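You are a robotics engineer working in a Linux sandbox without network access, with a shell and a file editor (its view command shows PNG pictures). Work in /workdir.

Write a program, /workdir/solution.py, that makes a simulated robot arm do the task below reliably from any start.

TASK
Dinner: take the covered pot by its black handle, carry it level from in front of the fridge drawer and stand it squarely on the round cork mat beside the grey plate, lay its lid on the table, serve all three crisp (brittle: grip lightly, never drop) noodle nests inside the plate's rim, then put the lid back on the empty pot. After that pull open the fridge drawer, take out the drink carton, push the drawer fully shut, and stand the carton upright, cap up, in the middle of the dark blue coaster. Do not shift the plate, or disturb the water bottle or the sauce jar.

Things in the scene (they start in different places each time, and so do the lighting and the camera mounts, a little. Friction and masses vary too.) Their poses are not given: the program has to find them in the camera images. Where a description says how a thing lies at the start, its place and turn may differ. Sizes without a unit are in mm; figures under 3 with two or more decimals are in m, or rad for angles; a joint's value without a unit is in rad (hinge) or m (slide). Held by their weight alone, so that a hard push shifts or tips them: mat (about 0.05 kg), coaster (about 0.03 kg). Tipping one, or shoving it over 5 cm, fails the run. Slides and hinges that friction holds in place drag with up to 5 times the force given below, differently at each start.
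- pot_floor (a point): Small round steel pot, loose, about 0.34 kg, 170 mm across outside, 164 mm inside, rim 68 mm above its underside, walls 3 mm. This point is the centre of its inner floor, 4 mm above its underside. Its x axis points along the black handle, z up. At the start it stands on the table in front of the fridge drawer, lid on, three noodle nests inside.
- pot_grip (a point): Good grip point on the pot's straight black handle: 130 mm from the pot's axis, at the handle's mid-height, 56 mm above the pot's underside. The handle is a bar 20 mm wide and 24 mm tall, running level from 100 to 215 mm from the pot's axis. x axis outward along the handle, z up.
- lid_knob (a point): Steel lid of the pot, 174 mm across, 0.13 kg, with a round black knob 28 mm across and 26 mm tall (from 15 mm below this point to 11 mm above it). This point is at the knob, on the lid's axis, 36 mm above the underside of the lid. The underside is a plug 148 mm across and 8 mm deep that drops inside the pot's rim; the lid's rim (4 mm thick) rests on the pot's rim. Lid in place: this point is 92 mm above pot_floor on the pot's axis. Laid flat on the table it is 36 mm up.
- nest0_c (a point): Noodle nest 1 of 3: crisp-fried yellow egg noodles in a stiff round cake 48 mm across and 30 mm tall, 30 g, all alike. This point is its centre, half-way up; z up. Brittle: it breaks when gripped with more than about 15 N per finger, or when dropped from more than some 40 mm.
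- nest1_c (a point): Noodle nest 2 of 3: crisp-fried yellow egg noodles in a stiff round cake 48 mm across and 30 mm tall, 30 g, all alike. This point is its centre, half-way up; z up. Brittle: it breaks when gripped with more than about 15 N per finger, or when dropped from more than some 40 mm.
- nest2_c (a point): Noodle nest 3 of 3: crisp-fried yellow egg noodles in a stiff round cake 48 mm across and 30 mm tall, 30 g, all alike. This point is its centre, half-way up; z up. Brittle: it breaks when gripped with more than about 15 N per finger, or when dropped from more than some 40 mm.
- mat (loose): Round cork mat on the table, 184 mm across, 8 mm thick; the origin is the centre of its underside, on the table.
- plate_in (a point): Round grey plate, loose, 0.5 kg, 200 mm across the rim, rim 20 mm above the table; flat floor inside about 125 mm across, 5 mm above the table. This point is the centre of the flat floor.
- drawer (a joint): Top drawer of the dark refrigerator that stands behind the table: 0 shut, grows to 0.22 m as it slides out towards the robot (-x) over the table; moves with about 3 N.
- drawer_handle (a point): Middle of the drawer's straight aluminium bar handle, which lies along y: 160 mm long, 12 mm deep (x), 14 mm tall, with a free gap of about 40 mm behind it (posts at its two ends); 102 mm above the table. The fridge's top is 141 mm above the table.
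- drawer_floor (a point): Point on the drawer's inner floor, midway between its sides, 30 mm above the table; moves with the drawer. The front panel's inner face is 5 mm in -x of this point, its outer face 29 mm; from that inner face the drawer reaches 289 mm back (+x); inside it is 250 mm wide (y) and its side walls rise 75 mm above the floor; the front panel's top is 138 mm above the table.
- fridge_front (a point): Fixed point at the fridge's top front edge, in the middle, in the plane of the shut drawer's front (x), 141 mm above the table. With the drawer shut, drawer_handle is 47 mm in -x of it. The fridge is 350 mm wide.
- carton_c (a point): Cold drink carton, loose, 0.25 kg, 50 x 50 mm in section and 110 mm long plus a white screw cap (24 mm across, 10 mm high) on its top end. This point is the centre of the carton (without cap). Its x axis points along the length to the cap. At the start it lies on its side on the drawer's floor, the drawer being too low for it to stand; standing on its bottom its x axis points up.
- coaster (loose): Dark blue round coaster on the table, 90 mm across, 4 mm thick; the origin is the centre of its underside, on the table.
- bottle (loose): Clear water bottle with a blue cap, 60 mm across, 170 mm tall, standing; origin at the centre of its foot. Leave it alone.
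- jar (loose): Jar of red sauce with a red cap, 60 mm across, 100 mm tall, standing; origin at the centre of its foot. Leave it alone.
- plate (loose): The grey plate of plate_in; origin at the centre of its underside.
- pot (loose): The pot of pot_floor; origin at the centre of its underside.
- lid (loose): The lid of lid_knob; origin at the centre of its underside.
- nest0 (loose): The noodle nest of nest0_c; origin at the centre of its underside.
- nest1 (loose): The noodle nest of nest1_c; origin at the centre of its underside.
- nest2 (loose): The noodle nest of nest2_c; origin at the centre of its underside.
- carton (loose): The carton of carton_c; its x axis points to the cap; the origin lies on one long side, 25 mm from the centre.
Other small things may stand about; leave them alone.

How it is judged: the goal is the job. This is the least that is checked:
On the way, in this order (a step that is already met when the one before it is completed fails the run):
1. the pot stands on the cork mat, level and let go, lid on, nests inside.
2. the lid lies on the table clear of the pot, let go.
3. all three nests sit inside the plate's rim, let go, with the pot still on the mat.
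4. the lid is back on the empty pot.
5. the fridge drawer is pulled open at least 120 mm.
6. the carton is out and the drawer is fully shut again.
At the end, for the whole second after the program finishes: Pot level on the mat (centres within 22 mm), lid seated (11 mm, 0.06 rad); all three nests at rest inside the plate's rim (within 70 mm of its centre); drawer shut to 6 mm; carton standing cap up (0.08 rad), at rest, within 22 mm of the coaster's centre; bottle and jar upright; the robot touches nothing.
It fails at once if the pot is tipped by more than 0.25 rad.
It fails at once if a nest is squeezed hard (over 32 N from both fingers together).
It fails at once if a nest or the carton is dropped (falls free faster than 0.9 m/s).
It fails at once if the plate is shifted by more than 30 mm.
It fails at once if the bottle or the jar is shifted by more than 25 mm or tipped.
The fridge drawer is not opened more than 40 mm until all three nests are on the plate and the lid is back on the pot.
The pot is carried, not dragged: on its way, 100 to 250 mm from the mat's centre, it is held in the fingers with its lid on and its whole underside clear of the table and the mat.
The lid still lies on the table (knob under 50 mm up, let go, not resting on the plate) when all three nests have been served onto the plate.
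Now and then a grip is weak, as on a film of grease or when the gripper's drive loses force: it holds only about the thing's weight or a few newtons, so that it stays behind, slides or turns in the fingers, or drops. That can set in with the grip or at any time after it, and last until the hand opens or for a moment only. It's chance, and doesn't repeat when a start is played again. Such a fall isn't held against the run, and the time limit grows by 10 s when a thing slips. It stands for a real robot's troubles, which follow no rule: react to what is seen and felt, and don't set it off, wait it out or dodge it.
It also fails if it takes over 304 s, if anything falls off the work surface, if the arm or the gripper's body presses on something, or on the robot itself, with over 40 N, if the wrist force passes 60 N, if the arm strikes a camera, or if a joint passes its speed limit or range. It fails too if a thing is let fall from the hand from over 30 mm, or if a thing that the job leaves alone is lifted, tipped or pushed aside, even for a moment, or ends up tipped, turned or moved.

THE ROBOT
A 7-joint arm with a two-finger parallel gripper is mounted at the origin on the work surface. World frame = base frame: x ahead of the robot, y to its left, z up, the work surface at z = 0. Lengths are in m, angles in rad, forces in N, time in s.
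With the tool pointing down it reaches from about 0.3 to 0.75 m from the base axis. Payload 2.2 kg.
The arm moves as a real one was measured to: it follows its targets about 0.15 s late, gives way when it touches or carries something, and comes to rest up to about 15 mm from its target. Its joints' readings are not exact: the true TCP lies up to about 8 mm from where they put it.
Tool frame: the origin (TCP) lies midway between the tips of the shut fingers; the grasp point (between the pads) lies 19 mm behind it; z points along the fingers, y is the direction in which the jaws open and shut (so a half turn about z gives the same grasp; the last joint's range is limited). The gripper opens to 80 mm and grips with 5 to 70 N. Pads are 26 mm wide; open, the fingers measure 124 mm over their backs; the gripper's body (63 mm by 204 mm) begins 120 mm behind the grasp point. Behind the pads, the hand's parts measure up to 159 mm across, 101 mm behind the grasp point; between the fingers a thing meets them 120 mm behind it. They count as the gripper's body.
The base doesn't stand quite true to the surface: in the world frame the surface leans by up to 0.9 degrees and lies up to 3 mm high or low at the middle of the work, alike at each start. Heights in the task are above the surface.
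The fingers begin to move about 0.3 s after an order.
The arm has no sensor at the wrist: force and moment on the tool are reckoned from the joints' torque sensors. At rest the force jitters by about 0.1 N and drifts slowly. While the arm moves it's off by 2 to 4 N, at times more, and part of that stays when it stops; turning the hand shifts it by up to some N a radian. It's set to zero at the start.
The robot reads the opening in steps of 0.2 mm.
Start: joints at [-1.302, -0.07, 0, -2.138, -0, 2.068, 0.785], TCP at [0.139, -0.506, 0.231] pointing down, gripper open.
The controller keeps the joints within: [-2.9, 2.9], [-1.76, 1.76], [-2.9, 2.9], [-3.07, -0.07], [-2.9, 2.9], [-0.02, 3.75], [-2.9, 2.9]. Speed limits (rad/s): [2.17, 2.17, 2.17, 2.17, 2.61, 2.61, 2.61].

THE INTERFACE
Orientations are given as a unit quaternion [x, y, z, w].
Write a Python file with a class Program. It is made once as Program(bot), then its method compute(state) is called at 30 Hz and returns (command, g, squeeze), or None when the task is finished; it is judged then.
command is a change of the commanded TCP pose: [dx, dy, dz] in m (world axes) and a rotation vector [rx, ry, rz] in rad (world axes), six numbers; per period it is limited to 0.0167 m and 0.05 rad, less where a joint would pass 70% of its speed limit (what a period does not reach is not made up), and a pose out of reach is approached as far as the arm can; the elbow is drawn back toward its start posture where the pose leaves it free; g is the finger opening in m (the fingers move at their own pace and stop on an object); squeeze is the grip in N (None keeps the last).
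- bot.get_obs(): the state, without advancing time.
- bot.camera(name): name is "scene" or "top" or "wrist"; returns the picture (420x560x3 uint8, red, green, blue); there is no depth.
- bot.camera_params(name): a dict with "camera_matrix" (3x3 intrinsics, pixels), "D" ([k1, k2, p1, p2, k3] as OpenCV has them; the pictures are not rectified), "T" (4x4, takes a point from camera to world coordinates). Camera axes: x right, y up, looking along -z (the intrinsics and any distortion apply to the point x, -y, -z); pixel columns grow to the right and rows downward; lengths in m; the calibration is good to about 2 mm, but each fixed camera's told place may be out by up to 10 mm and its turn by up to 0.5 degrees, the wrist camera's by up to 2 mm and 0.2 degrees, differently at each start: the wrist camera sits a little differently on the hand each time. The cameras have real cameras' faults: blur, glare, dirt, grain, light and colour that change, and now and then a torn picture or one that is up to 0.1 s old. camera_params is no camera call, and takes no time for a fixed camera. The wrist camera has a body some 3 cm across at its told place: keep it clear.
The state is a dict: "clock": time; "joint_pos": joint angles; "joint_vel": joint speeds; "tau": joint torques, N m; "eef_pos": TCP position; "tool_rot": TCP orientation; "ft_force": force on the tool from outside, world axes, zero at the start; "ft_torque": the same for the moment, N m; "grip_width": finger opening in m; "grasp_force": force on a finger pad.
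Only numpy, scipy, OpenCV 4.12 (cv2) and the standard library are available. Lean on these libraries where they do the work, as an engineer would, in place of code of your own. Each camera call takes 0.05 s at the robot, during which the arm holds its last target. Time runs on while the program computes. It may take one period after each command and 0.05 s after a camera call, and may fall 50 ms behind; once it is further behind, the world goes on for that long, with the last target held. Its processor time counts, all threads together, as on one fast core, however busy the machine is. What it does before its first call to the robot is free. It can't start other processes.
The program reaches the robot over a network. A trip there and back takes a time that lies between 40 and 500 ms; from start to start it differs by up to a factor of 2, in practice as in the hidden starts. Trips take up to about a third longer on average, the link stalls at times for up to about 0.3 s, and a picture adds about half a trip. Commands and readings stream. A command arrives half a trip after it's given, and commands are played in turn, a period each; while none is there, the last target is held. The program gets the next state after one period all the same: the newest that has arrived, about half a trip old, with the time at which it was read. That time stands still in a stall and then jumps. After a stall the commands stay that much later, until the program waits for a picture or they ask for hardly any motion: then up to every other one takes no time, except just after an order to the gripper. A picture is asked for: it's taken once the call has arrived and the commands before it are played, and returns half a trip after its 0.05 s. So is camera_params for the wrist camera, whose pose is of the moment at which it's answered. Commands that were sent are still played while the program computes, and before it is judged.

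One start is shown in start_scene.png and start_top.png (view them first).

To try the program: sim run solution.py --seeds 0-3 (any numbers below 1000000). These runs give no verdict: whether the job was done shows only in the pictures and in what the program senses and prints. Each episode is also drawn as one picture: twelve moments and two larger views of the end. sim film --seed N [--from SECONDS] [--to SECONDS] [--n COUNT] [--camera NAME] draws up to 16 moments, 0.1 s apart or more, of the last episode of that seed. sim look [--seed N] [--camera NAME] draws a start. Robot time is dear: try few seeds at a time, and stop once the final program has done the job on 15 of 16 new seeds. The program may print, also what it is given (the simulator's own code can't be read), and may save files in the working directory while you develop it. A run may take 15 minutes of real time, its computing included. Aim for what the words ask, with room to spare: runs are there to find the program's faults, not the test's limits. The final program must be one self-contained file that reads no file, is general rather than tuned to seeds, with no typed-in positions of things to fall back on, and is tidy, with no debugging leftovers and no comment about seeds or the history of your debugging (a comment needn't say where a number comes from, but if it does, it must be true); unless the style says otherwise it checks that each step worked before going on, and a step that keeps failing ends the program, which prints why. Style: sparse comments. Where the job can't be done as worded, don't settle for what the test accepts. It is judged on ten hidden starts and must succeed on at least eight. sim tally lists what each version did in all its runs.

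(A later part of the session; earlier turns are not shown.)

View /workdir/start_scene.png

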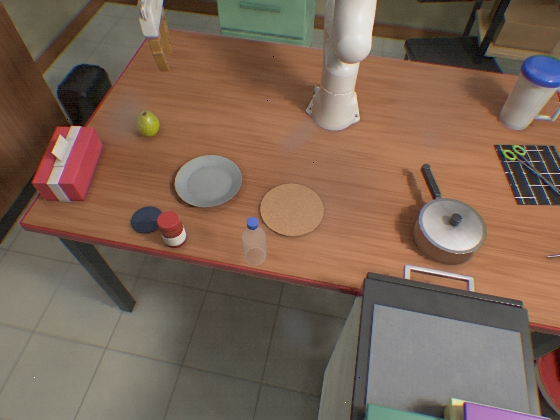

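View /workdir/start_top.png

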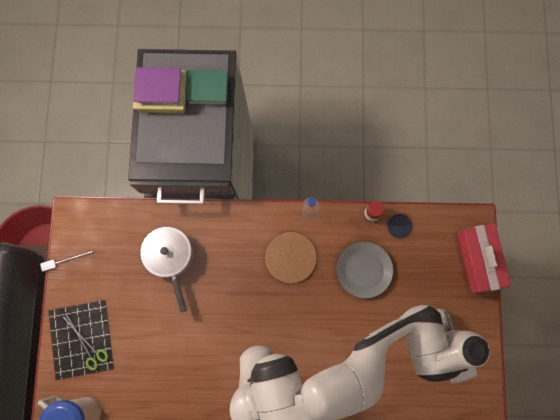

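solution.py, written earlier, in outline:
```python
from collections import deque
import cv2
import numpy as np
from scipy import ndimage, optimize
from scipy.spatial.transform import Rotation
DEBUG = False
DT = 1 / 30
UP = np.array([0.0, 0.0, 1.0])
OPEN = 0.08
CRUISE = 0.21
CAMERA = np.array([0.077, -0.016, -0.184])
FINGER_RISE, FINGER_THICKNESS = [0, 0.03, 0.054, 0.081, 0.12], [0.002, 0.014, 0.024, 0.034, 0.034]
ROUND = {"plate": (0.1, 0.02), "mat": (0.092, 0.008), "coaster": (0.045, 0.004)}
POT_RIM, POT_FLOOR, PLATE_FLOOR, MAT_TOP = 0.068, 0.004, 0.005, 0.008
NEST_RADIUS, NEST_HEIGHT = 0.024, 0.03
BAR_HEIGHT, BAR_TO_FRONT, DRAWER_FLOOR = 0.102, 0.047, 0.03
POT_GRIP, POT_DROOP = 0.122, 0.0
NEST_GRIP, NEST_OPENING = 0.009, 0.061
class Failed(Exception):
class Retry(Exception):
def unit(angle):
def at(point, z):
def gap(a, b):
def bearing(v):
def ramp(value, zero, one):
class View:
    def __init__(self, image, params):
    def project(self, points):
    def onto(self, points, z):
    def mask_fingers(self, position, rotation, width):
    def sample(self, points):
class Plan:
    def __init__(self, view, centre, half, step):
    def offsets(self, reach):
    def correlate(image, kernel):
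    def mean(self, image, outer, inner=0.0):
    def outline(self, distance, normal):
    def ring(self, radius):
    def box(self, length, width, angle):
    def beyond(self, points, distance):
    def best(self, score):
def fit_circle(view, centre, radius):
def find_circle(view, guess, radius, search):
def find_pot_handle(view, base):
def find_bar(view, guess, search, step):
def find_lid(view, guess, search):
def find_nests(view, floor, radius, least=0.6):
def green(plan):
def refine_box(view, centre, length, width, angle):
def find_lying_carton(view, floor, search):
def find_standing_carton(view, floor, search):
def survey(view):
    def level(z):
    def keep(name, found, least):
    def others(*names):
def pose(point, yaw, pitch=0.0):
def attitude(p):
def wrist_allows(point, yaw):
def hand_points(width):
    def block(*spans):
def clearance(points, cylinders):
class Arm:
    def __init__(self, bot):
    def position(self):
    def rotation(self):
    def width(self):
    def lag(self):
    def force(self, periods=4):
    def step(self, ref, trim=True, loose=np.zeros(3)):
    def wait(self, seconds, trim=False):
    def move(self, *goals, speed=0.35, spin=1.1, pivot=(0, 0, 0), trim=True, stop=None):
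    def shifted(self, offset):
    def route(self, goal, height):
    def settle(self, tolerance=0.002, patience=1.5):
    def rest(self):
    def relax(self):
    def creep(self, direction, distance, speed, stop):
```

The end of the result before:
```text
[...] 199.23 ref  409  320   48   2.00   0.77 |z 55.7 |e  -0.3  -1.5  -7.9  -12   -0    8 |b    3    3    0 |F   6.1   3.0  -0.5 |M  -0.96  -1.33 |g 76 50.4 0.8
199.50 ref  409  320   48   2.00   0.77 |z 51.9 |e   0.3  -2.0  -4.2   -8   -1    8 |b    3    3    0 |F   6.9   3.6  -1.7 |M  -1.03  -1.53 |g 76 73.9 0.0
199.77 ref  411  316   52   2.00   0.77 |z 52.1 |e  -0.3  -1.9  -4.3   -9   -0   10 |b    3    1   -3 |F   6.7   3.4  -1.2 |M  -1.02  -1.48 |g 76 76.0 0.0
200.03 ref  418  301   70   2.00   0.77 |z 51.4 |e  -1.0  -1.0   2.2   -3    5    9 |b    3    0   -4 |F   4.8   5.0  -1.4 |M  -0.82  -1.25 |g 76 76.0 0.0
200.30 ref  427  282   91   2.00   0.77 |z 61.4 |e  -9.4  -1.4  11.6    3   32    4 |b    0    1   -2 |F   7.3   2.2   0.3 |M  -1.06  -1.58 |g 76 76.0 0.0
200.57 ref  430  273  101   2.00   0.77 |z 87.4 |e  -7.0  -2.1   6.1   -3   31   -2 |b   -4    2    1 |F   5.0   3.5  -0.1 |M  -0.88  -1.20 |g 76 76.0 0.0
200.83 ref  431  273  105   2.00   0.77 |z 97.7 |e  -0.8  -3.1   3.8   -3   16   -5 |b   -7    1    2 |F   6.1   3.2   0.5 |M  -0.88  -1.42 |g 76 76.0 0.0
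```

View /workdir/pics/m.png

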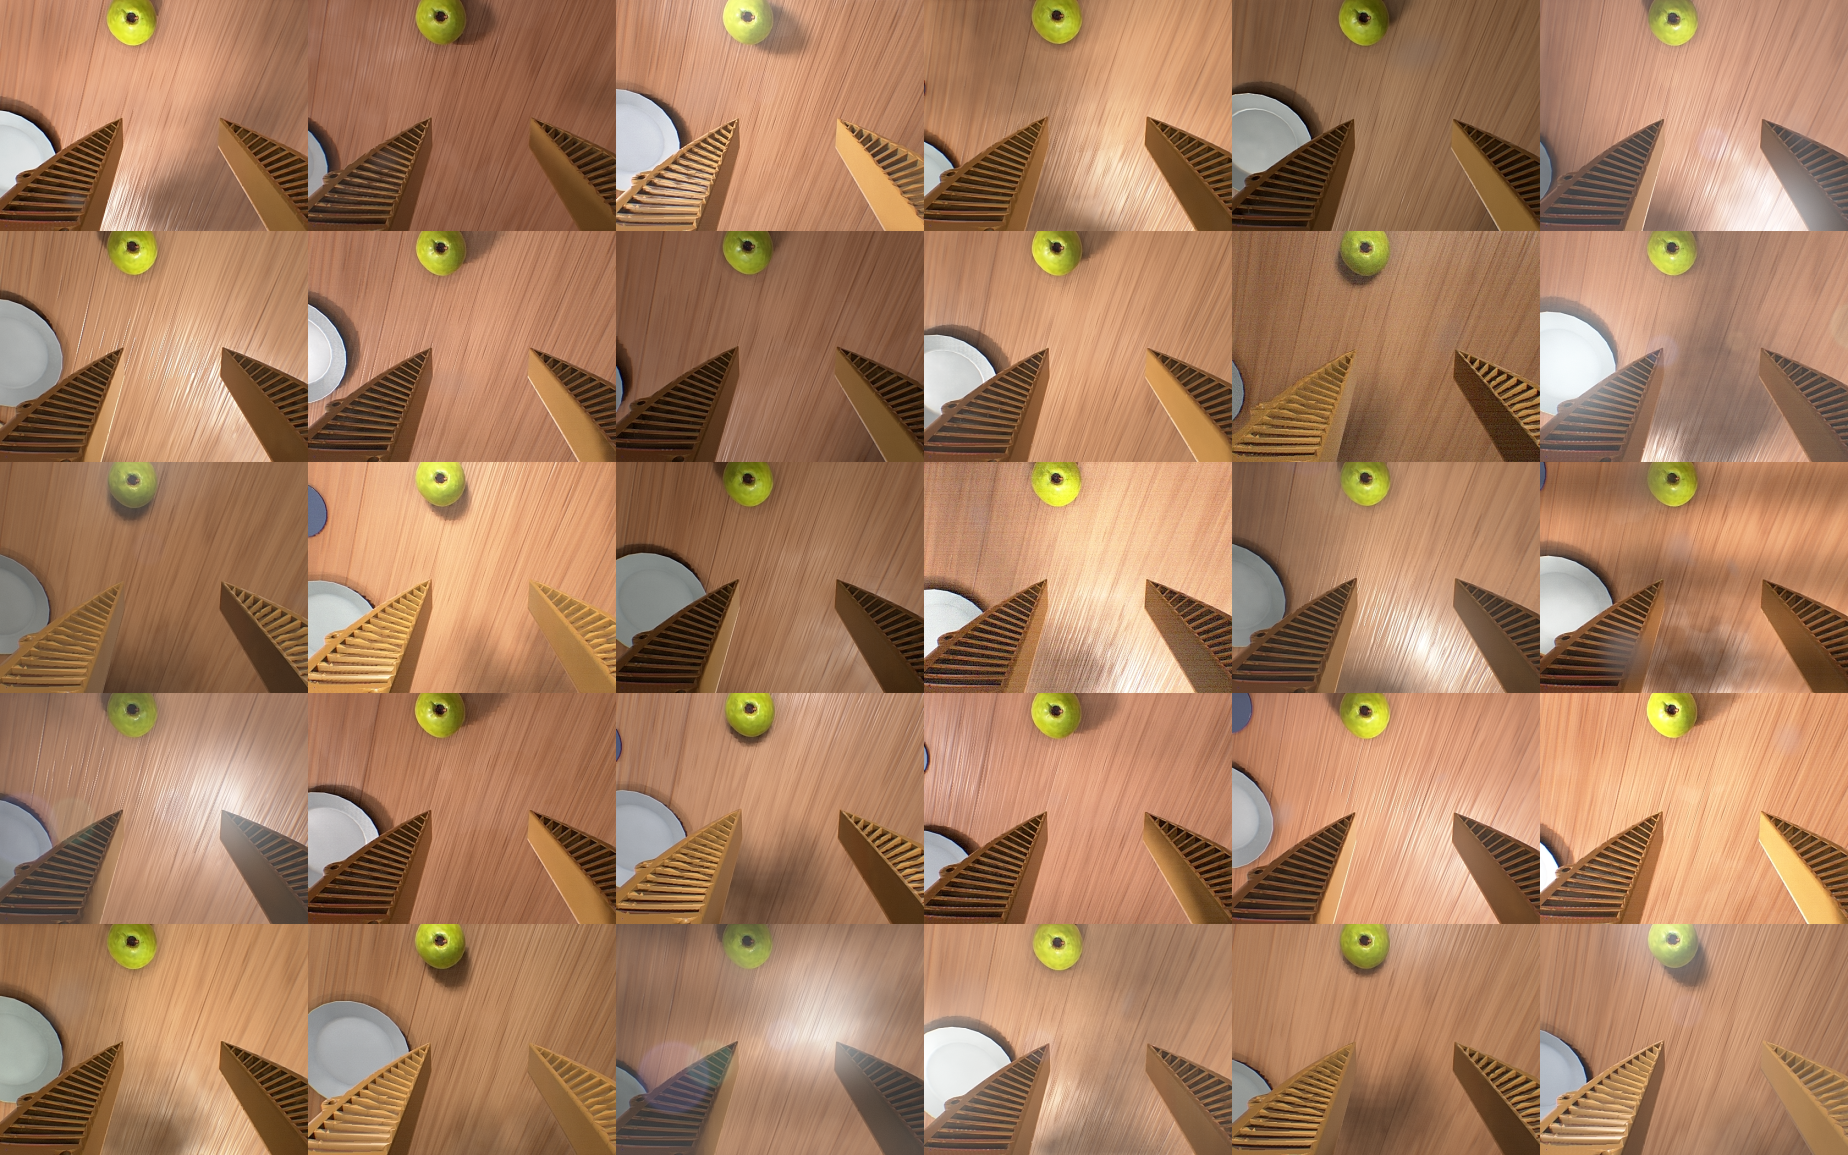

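```bash
cd /workdir; cat > dev/t8.py <<'E'
import sys,pickle; sys.path.insert(0,'.')
from solution import *
for tag in sys.argv[1:]:
  log,pics,ev=pickle.load(open(f'dev/logs/{tag}.pkl','rb'))
  idx=[i for i,l in enumerate(log) if l[5]==70 and l[0]['grasp_force']>30]
  rows=[]
  for i in range(idx[0]-12,idx[-1]+20):
    st,ref=log[i][:2]; R=Rotation.from_quat(st['tool_rot']); y=R.apply([0,1,0])
    M=lambda L:(st['ft_torque']+np.cross(R.apply(UP)*L,st['ft_force']))@y
    rows.append([st['clock'],st['eef_pos'][2]*1e3,st['ft_force'][2],M(0),M(.2),M(.31),log[i][3][3:]@y*1e3,st['tau'][4],st['tau'][5]])
  rows=ndimage.uniform_filter1d(np.array(rows),6,axis=0)[::8]
  np.set_printoptions(precision=2,suppress=True,linewidth=250); print(tag); print(rows)
E
python3 dev/t8.py 28329 34143 58906
```

```text
28329
[[ 17.72  35.75   0.35   0.72   1.79   2.39  -4.2    1.99   1.21]
 [ 17.94  35.7    0.46   0.7    1.79   2.38  -4.09   1.98   1.21]
 [ 18.21  35.65   1.46   0.66   1.72   2.3   -4.01   2.1    1.19]
 [ 18.48  35.64   2.23   0.45   1.34   1.83  -4.     2.07   1.17]
 [ 18.74  36.29  -2.57   0.58   1.5    2.    -5.43   1.96   1.14]
 [ 19.01  46.15  -4.79   1.13   2.15   2.7  -17.98   2.06   0.43]
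 [ 19.28  56.06  -5.8    1.38   2.52   3.15 -14.02   1.99   0.2 ]
 [ 19.54  57.93  -5.47   1.46   2.72   3.41  -2.14   1.97   0.04]
 [ 19.81  64.26  -5.04   1.36   2.49   3.1    0.39   1.89   0.17]
 [ 20.08  66.85  -5.33   1.43   2.61   3.26   1.43   1.81   0.11]
 [ 20.34  65.99  -5.21   1.49   2.75   3.45   3.69   1.89   0.11]
 [ 20.61  64.22  -5.15   1.53   2.83   3.55   9.34   1.86   0.27]
 [ 20.88  64.97  -4.73   1.39   2.52   3.14  17.48   1.66   0.82]
 [ 21.14  66.33  -4.52   1.31   2.33   2.88  31.04   1.53   1.47]
 [ 21.41  67.46  -5.66   1.49   2.66   3.3   35.77   1.57   1.22]
 [ 21.68  68.3   -4.29   1.22   2.16   2.68  31.07   1.68   1.13]
 [ 21.94  69.39  -5.3    1.19   2.08   2.57  22.82   1.49   1.15]
 [ 22.21  69.75  -5.11   1.05   1.79   2.2   14.16   1.42   1.11]
 [ 22.47  69.59  -5.38   0.91   1.48   1.8    6.6    1.28   1.42]
 [ 22.74  69.11  -5.86   0.81   1.27   1.52  -1.33   1.12   1.42]
 [ 23.01  68.86  -4.98   0.46   0.59   0.67 -16.96   0.3    1.62]
 [ 23.27  69.31  -4.9    0.3    0.3    0.3  -40.46  -0.92   2.15]
 [ 23.54  69.98  -5.58   0.08  -0.19  -0.34 -48.29  -0.92   2.33]
 [ 23.81  70.5   -4.94   0.07  -0.21  -0.36 -48.01  -0.94   2.7 ]
 [ 24.07  70.61  -4.88   0.11  -0.14  -0.28 -42.34  -0.93   3.  ]
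 [ 24.34  70.54  -5.17   0.18  -0.05  -0.18 -26.67  -0.92   3.09]
 [ 24.61  70.86  -5.34   0.15  -0.19  -0.37  -5.53  -0.87   3.02]
 [ 24.87  68.72  -5.2    0.22  -0.09  -0.26   6.43  -0.71   3.1 ]
 [ 25.14  60.51  -5.49   0.17  -0.21  -0.43   8.45  -0.41   3.02]
 [ 25.41  58.27  -5.05   0.22  -0.04  -0.18  10.04   0.03   3.11]
 [ 25.67  57.46  -4.18   0.05  -0.28  -0.45   9.96   0.5    2.73]
 [ 25.94  56.8   -2.52  -0.09  -0.4   -0.58  10.     1.01   2.3 ]
 [ 26.21  56.65  -2.74  -0.36  -0.86  -1.14   8.99   1.16   2.02]
 [ 26.47  56.63  -3.48  -0.36  -0.77  -1.     7.05   1.19   2.19]
 [ 26.74  56.54  -2.88  -0.36  -0.68  -0.85   5.88   1.21   2.1 ]
 [ 27.01  56.25  -2.24  -0.47  -0.77  -0.94   5.22   1.23   1.98]
 [ 27.27  54.07   0.19  -0.55  -0.85  -1.01   1.55   1.18   1.67]
 [ 27.54  49.41   0.93  -0.4   -0.54  -0.62  -3.01   1.16   1.84]
 [ 27.81  45.09   0.78  -0.41  -0.55  -0.62  -2.14   1.16   1.95]
 [ 28.07  40.9    1.29  -0.24  -0.15  -0.1    0.42   1.13   2.23]
 [ 28.34  39.41   6.39   0.18   0.34   0.42   3.08   1.06   2.25]
 [ 28.61  39.44   4.81   0.08   0.16   0.2    3.24   1.04   2.15]
 [ 28.87  39.42   1.37  -0.23  -0.41  -0.5    3.43   1.09   2.18]
 [ 29.14  37.72  -0.43  -0.36  -0.72  -0.91   0.66   1.22   2.07]
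 [ 29.41  37.39  -0.74  -0.33  -0.68  -0.86   0.67   1.24   2.15]]
34143
[[17.97 40.64 -1.52 -0.84 -1.74 -2.23 -1.33  1.06  4.94]
 [18.19 40.72 -1.37 -0.81 -1.67 -2.14 -1.62  1.07  4.83]
 [18.46 40.71 -1.27 -0.73 -1.49 -1.91 -1.15  1.01  4.84]
 [18.73 40.7  -1.3  -0.71 -1.46 -1.87 -1.08  1.03  4.79]
 [18.99 41.61 -3.98 -0.61 -1.15 -1.45 -0.27  1.    4.52]
 [19.26 47.59 -6.64 -1.22 -2.04 -2.48  0.38  0.82  3.45]
 [19.53 56.96 -6.28 -1.2  -1.9  -2.28  0.56  0.77  3.13]
 [19.79 62.54 -5.78 -1.27 -2.06 -2.49  0.15  0.7   3.1 ]
 [20.06 69.71 -5.39 -1.33 -2.18 -2.65 -1.25  0.7   3.  ]
 [20.33 70.92 -5.83 -1.3  -2.12 -2.57 -1.2   0.72  3.2 ]
 [20.59 68.75 -6.54 -1.2  -1.87 -2.24 -0.1   0.78  3.4 ]
 [20.86 68.41 -6.44 -1.45 -2.42 -2.96  1.3   0.72  4.15]
 [21.13 70.64 -5.66 -1.31 -2.16 -2.63  5.06  0.72  4.65]
 [21.39 72.78 -6.17 -1.31 -2.19 -2.68 13.    0.41  5.12]
 [21.66 74.08 -7.15 -1.18 -1.91 -2.32 18.85  0.05  5.31]
 [21.93 74.28 -5.44 -1.28 -2.16 -2.64 21.53 -0.53  5.45]
 [22.19 73.67 -6.39 -1.3  -2.2  -2.7  22.22 -0.88  5.63]
 [22.46 73.28 -5.95 -1.18 -1.95 -2.37 18.17 -0.79  5.5 ]
 [22.72 73.44 -6.51 -1.11 -1.78 -2.15 15.4  -0.72  5.67]
 [22.99 73.47 -5.26 -1.02 -1.6  -1.92 12.61 -0.62  5.73]
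 [23.26 73.76 -6.23 -1.32 -2.23 -2.73  8.57 -0.66  6.05]
 [23.52 74.2  -6.11 -1.34 -2.24 -2.74  3.75 -0.63  5.97]
 [23.79 74.56 -6.06 -1.27 -2.09 -2.54 -1.42 -0.53  6.04]
 [24.06 67.63 -7.08 -1.17 -1.87 -2.25 -4.9  -0.14  5.88]
 [24.32 58.93 -5.96 -0.97 -1.42 -1.66 -5.83  0.28  5.5 ]
 [24.59 58.87 -5.45 -1.15 -1.8  -2.16 -8.86  0.85  5.69]
 [24.86 58.24 -5.27 -1.25 -2.04 -2.48 -9.1   1.27  5.83]
 [25.12 54.77 -3.96 -1.01 -1.87 -2.34 -7.31  1.3   5.6 ]
 [25.39 52.68 -2.03 -0.9  -1.9  -2.45 -7.97  1.33  5.34]
 [25.66 48.93 -0.31 -0.82 -1.83 -2.38 -5.28  1.32  5.07]
 [25.92 45.57  3.74 -1.09 -2.34 -3.02 -3.43  1.24  4.95]
 [26.19 45.44  1.71 -0.82 -1.81 -2.36 -3.95  1.24  4.85]
 [26.46 45.51  0.49 -0.7  -1.48 -1.91 -4.65  1.33  4.97]
 [26.72 45.69  0.39 -0.69 -1.44 -1.86 -5.47  1.4   5.07]
 [26.92 45.7   0.31 -0.68 -1.41 -1.82 -5.69  1.44  5.04]]
58906
[[ 18.23  38.86   0.49  -0.07   0.07   0.14  -1.14   0.01   3.51]
 [ 18.45  38.97   0.48  -0.05   0.04   0.08  -1.5    0.04   3.5 ]
 [ 18.72  39.07   0.    -0.03   0.08   0.14  -1.81   0.11   3.45]
 [ 18.98  39.07  -0.01  -0.03   0.04   0.08  -2.21   0.15   3.41]
 [ 19.25  39.79  -2.77   0.09   0.13   0.15  -2.32   0.27   3.13]
 [ 19.52  45.52  -5.94   0.37   0.38   0.39  -1.68   0.45   2.36]
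 [ 19.78  55.08  -6.11   0.47   0.65   0.75  -3.72   0.75   2.38]
 [ 20.05  60.49  -7.67   0.5    0.58   0.62  -6.03   1.01   2.4 ]
 [ 20.32  67.92  -7.23   0.47   0.57   0.63  -7.26   1.29   2.38]
 [ 20.58  69.32  -7.37   0.45   0.61   0.7   -7.7    1.57   2.49]
 [ 20.85  69.1   -6.68   0.4    0.43   0.45  -7.22   1.62   2.8 ]
 [ 21.12  73.3   -5.95   0.44   0.25   0.14  -6.66   1.59   2.44]
 [ 21.38  76.59  -6.18   0.49   0.51   0.53 -11.05   1.61   2.26]
 [ 21.65  76.31  -5.15   0.51   0.58   0.61 -15.65   1.63   2.12]
 [ 21.92  76.67  -6.06   0.48   0.74   0.88 -18.44   1.6    2.01]
 [ 22.18  76.74  -5.06   0.51   0.37   0.3  -19.01   1.47   1.92]
 [ 22.45  76.34  -6.17   0.47   0.44   0.41 -17.9    1.21   1.96]
 [ 22.72  75.7   -5.22   0.51   0.39   0.33 -16.58   0.92   1.83]
 [ 22.98  74.86  -4.78   0.53   0.42   0.35 -15.19   0.63   1.73]
 [ 23.25  74.32  -5.15   0.53   0.35   0.26 -14.43   0.4    1.78]
 [ 23.52  74.03  -4.89   0.52   0.26   0.12 -13.53   0.28   1.76]
 [ 23.78  73.21  -4.52   0.53   0.27   0.13 -10.07   0.04   1.72]
 [ 24.05  71.28  -3.87   0.54   0.45   0.39  -4.97  -0.15   1.6 ]
 [ 24.32  63.64  -4.77   0.54   0.58   0.6    7.01  -0.39   2.31]
 [ 24.58  57.07  -5.33   0.58   0.59   0.6   16.52  -0.41   2.81]
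 [ 24.85  58.12  -5.03   0.61   0.5    0.44  14.02  -0.46   3.27]
 [ 25.12  58.5   -5.88   0.58   0.55   0.53   9.54  -0.49   3.41]
 [ 25.38  57.17  -6.42   0.59   0.5    0.45   3.8   -0.52   3.49]
 [ 25.65  52.34  -4.42   0.47   0.37   0.31   2.22  -0.44   3.44]
 [ 25.92  50.39  -1.91   0.25   0.42   0.52   2.19  -0.35   3.36]
 [ 26.18  47.25   1.45  -0.13  -0.03   0.02   3.01  -0.31   3.32]
 [ 26.45  46.49   5.91  -0.67  -1.08  -1.3    3.12  -0.34   3.41]
 [ 26.72  46.48   5.92  -0.64  -1.09  -1.33   3.22  -0.33   3.47]
 [ 26.98  46.31   1.5   -0.15  -0.38  -0.5    3.36  -0.3    3.48]
 [ 27.25  45.67  -0.26  -0.03  -0.19  -0.28   4.11  -0.28   3.56]
 [ 27.49  45.39  -0.08  -0.02  -0.19  -0.28   3.86  -0.22   3.54]]
```

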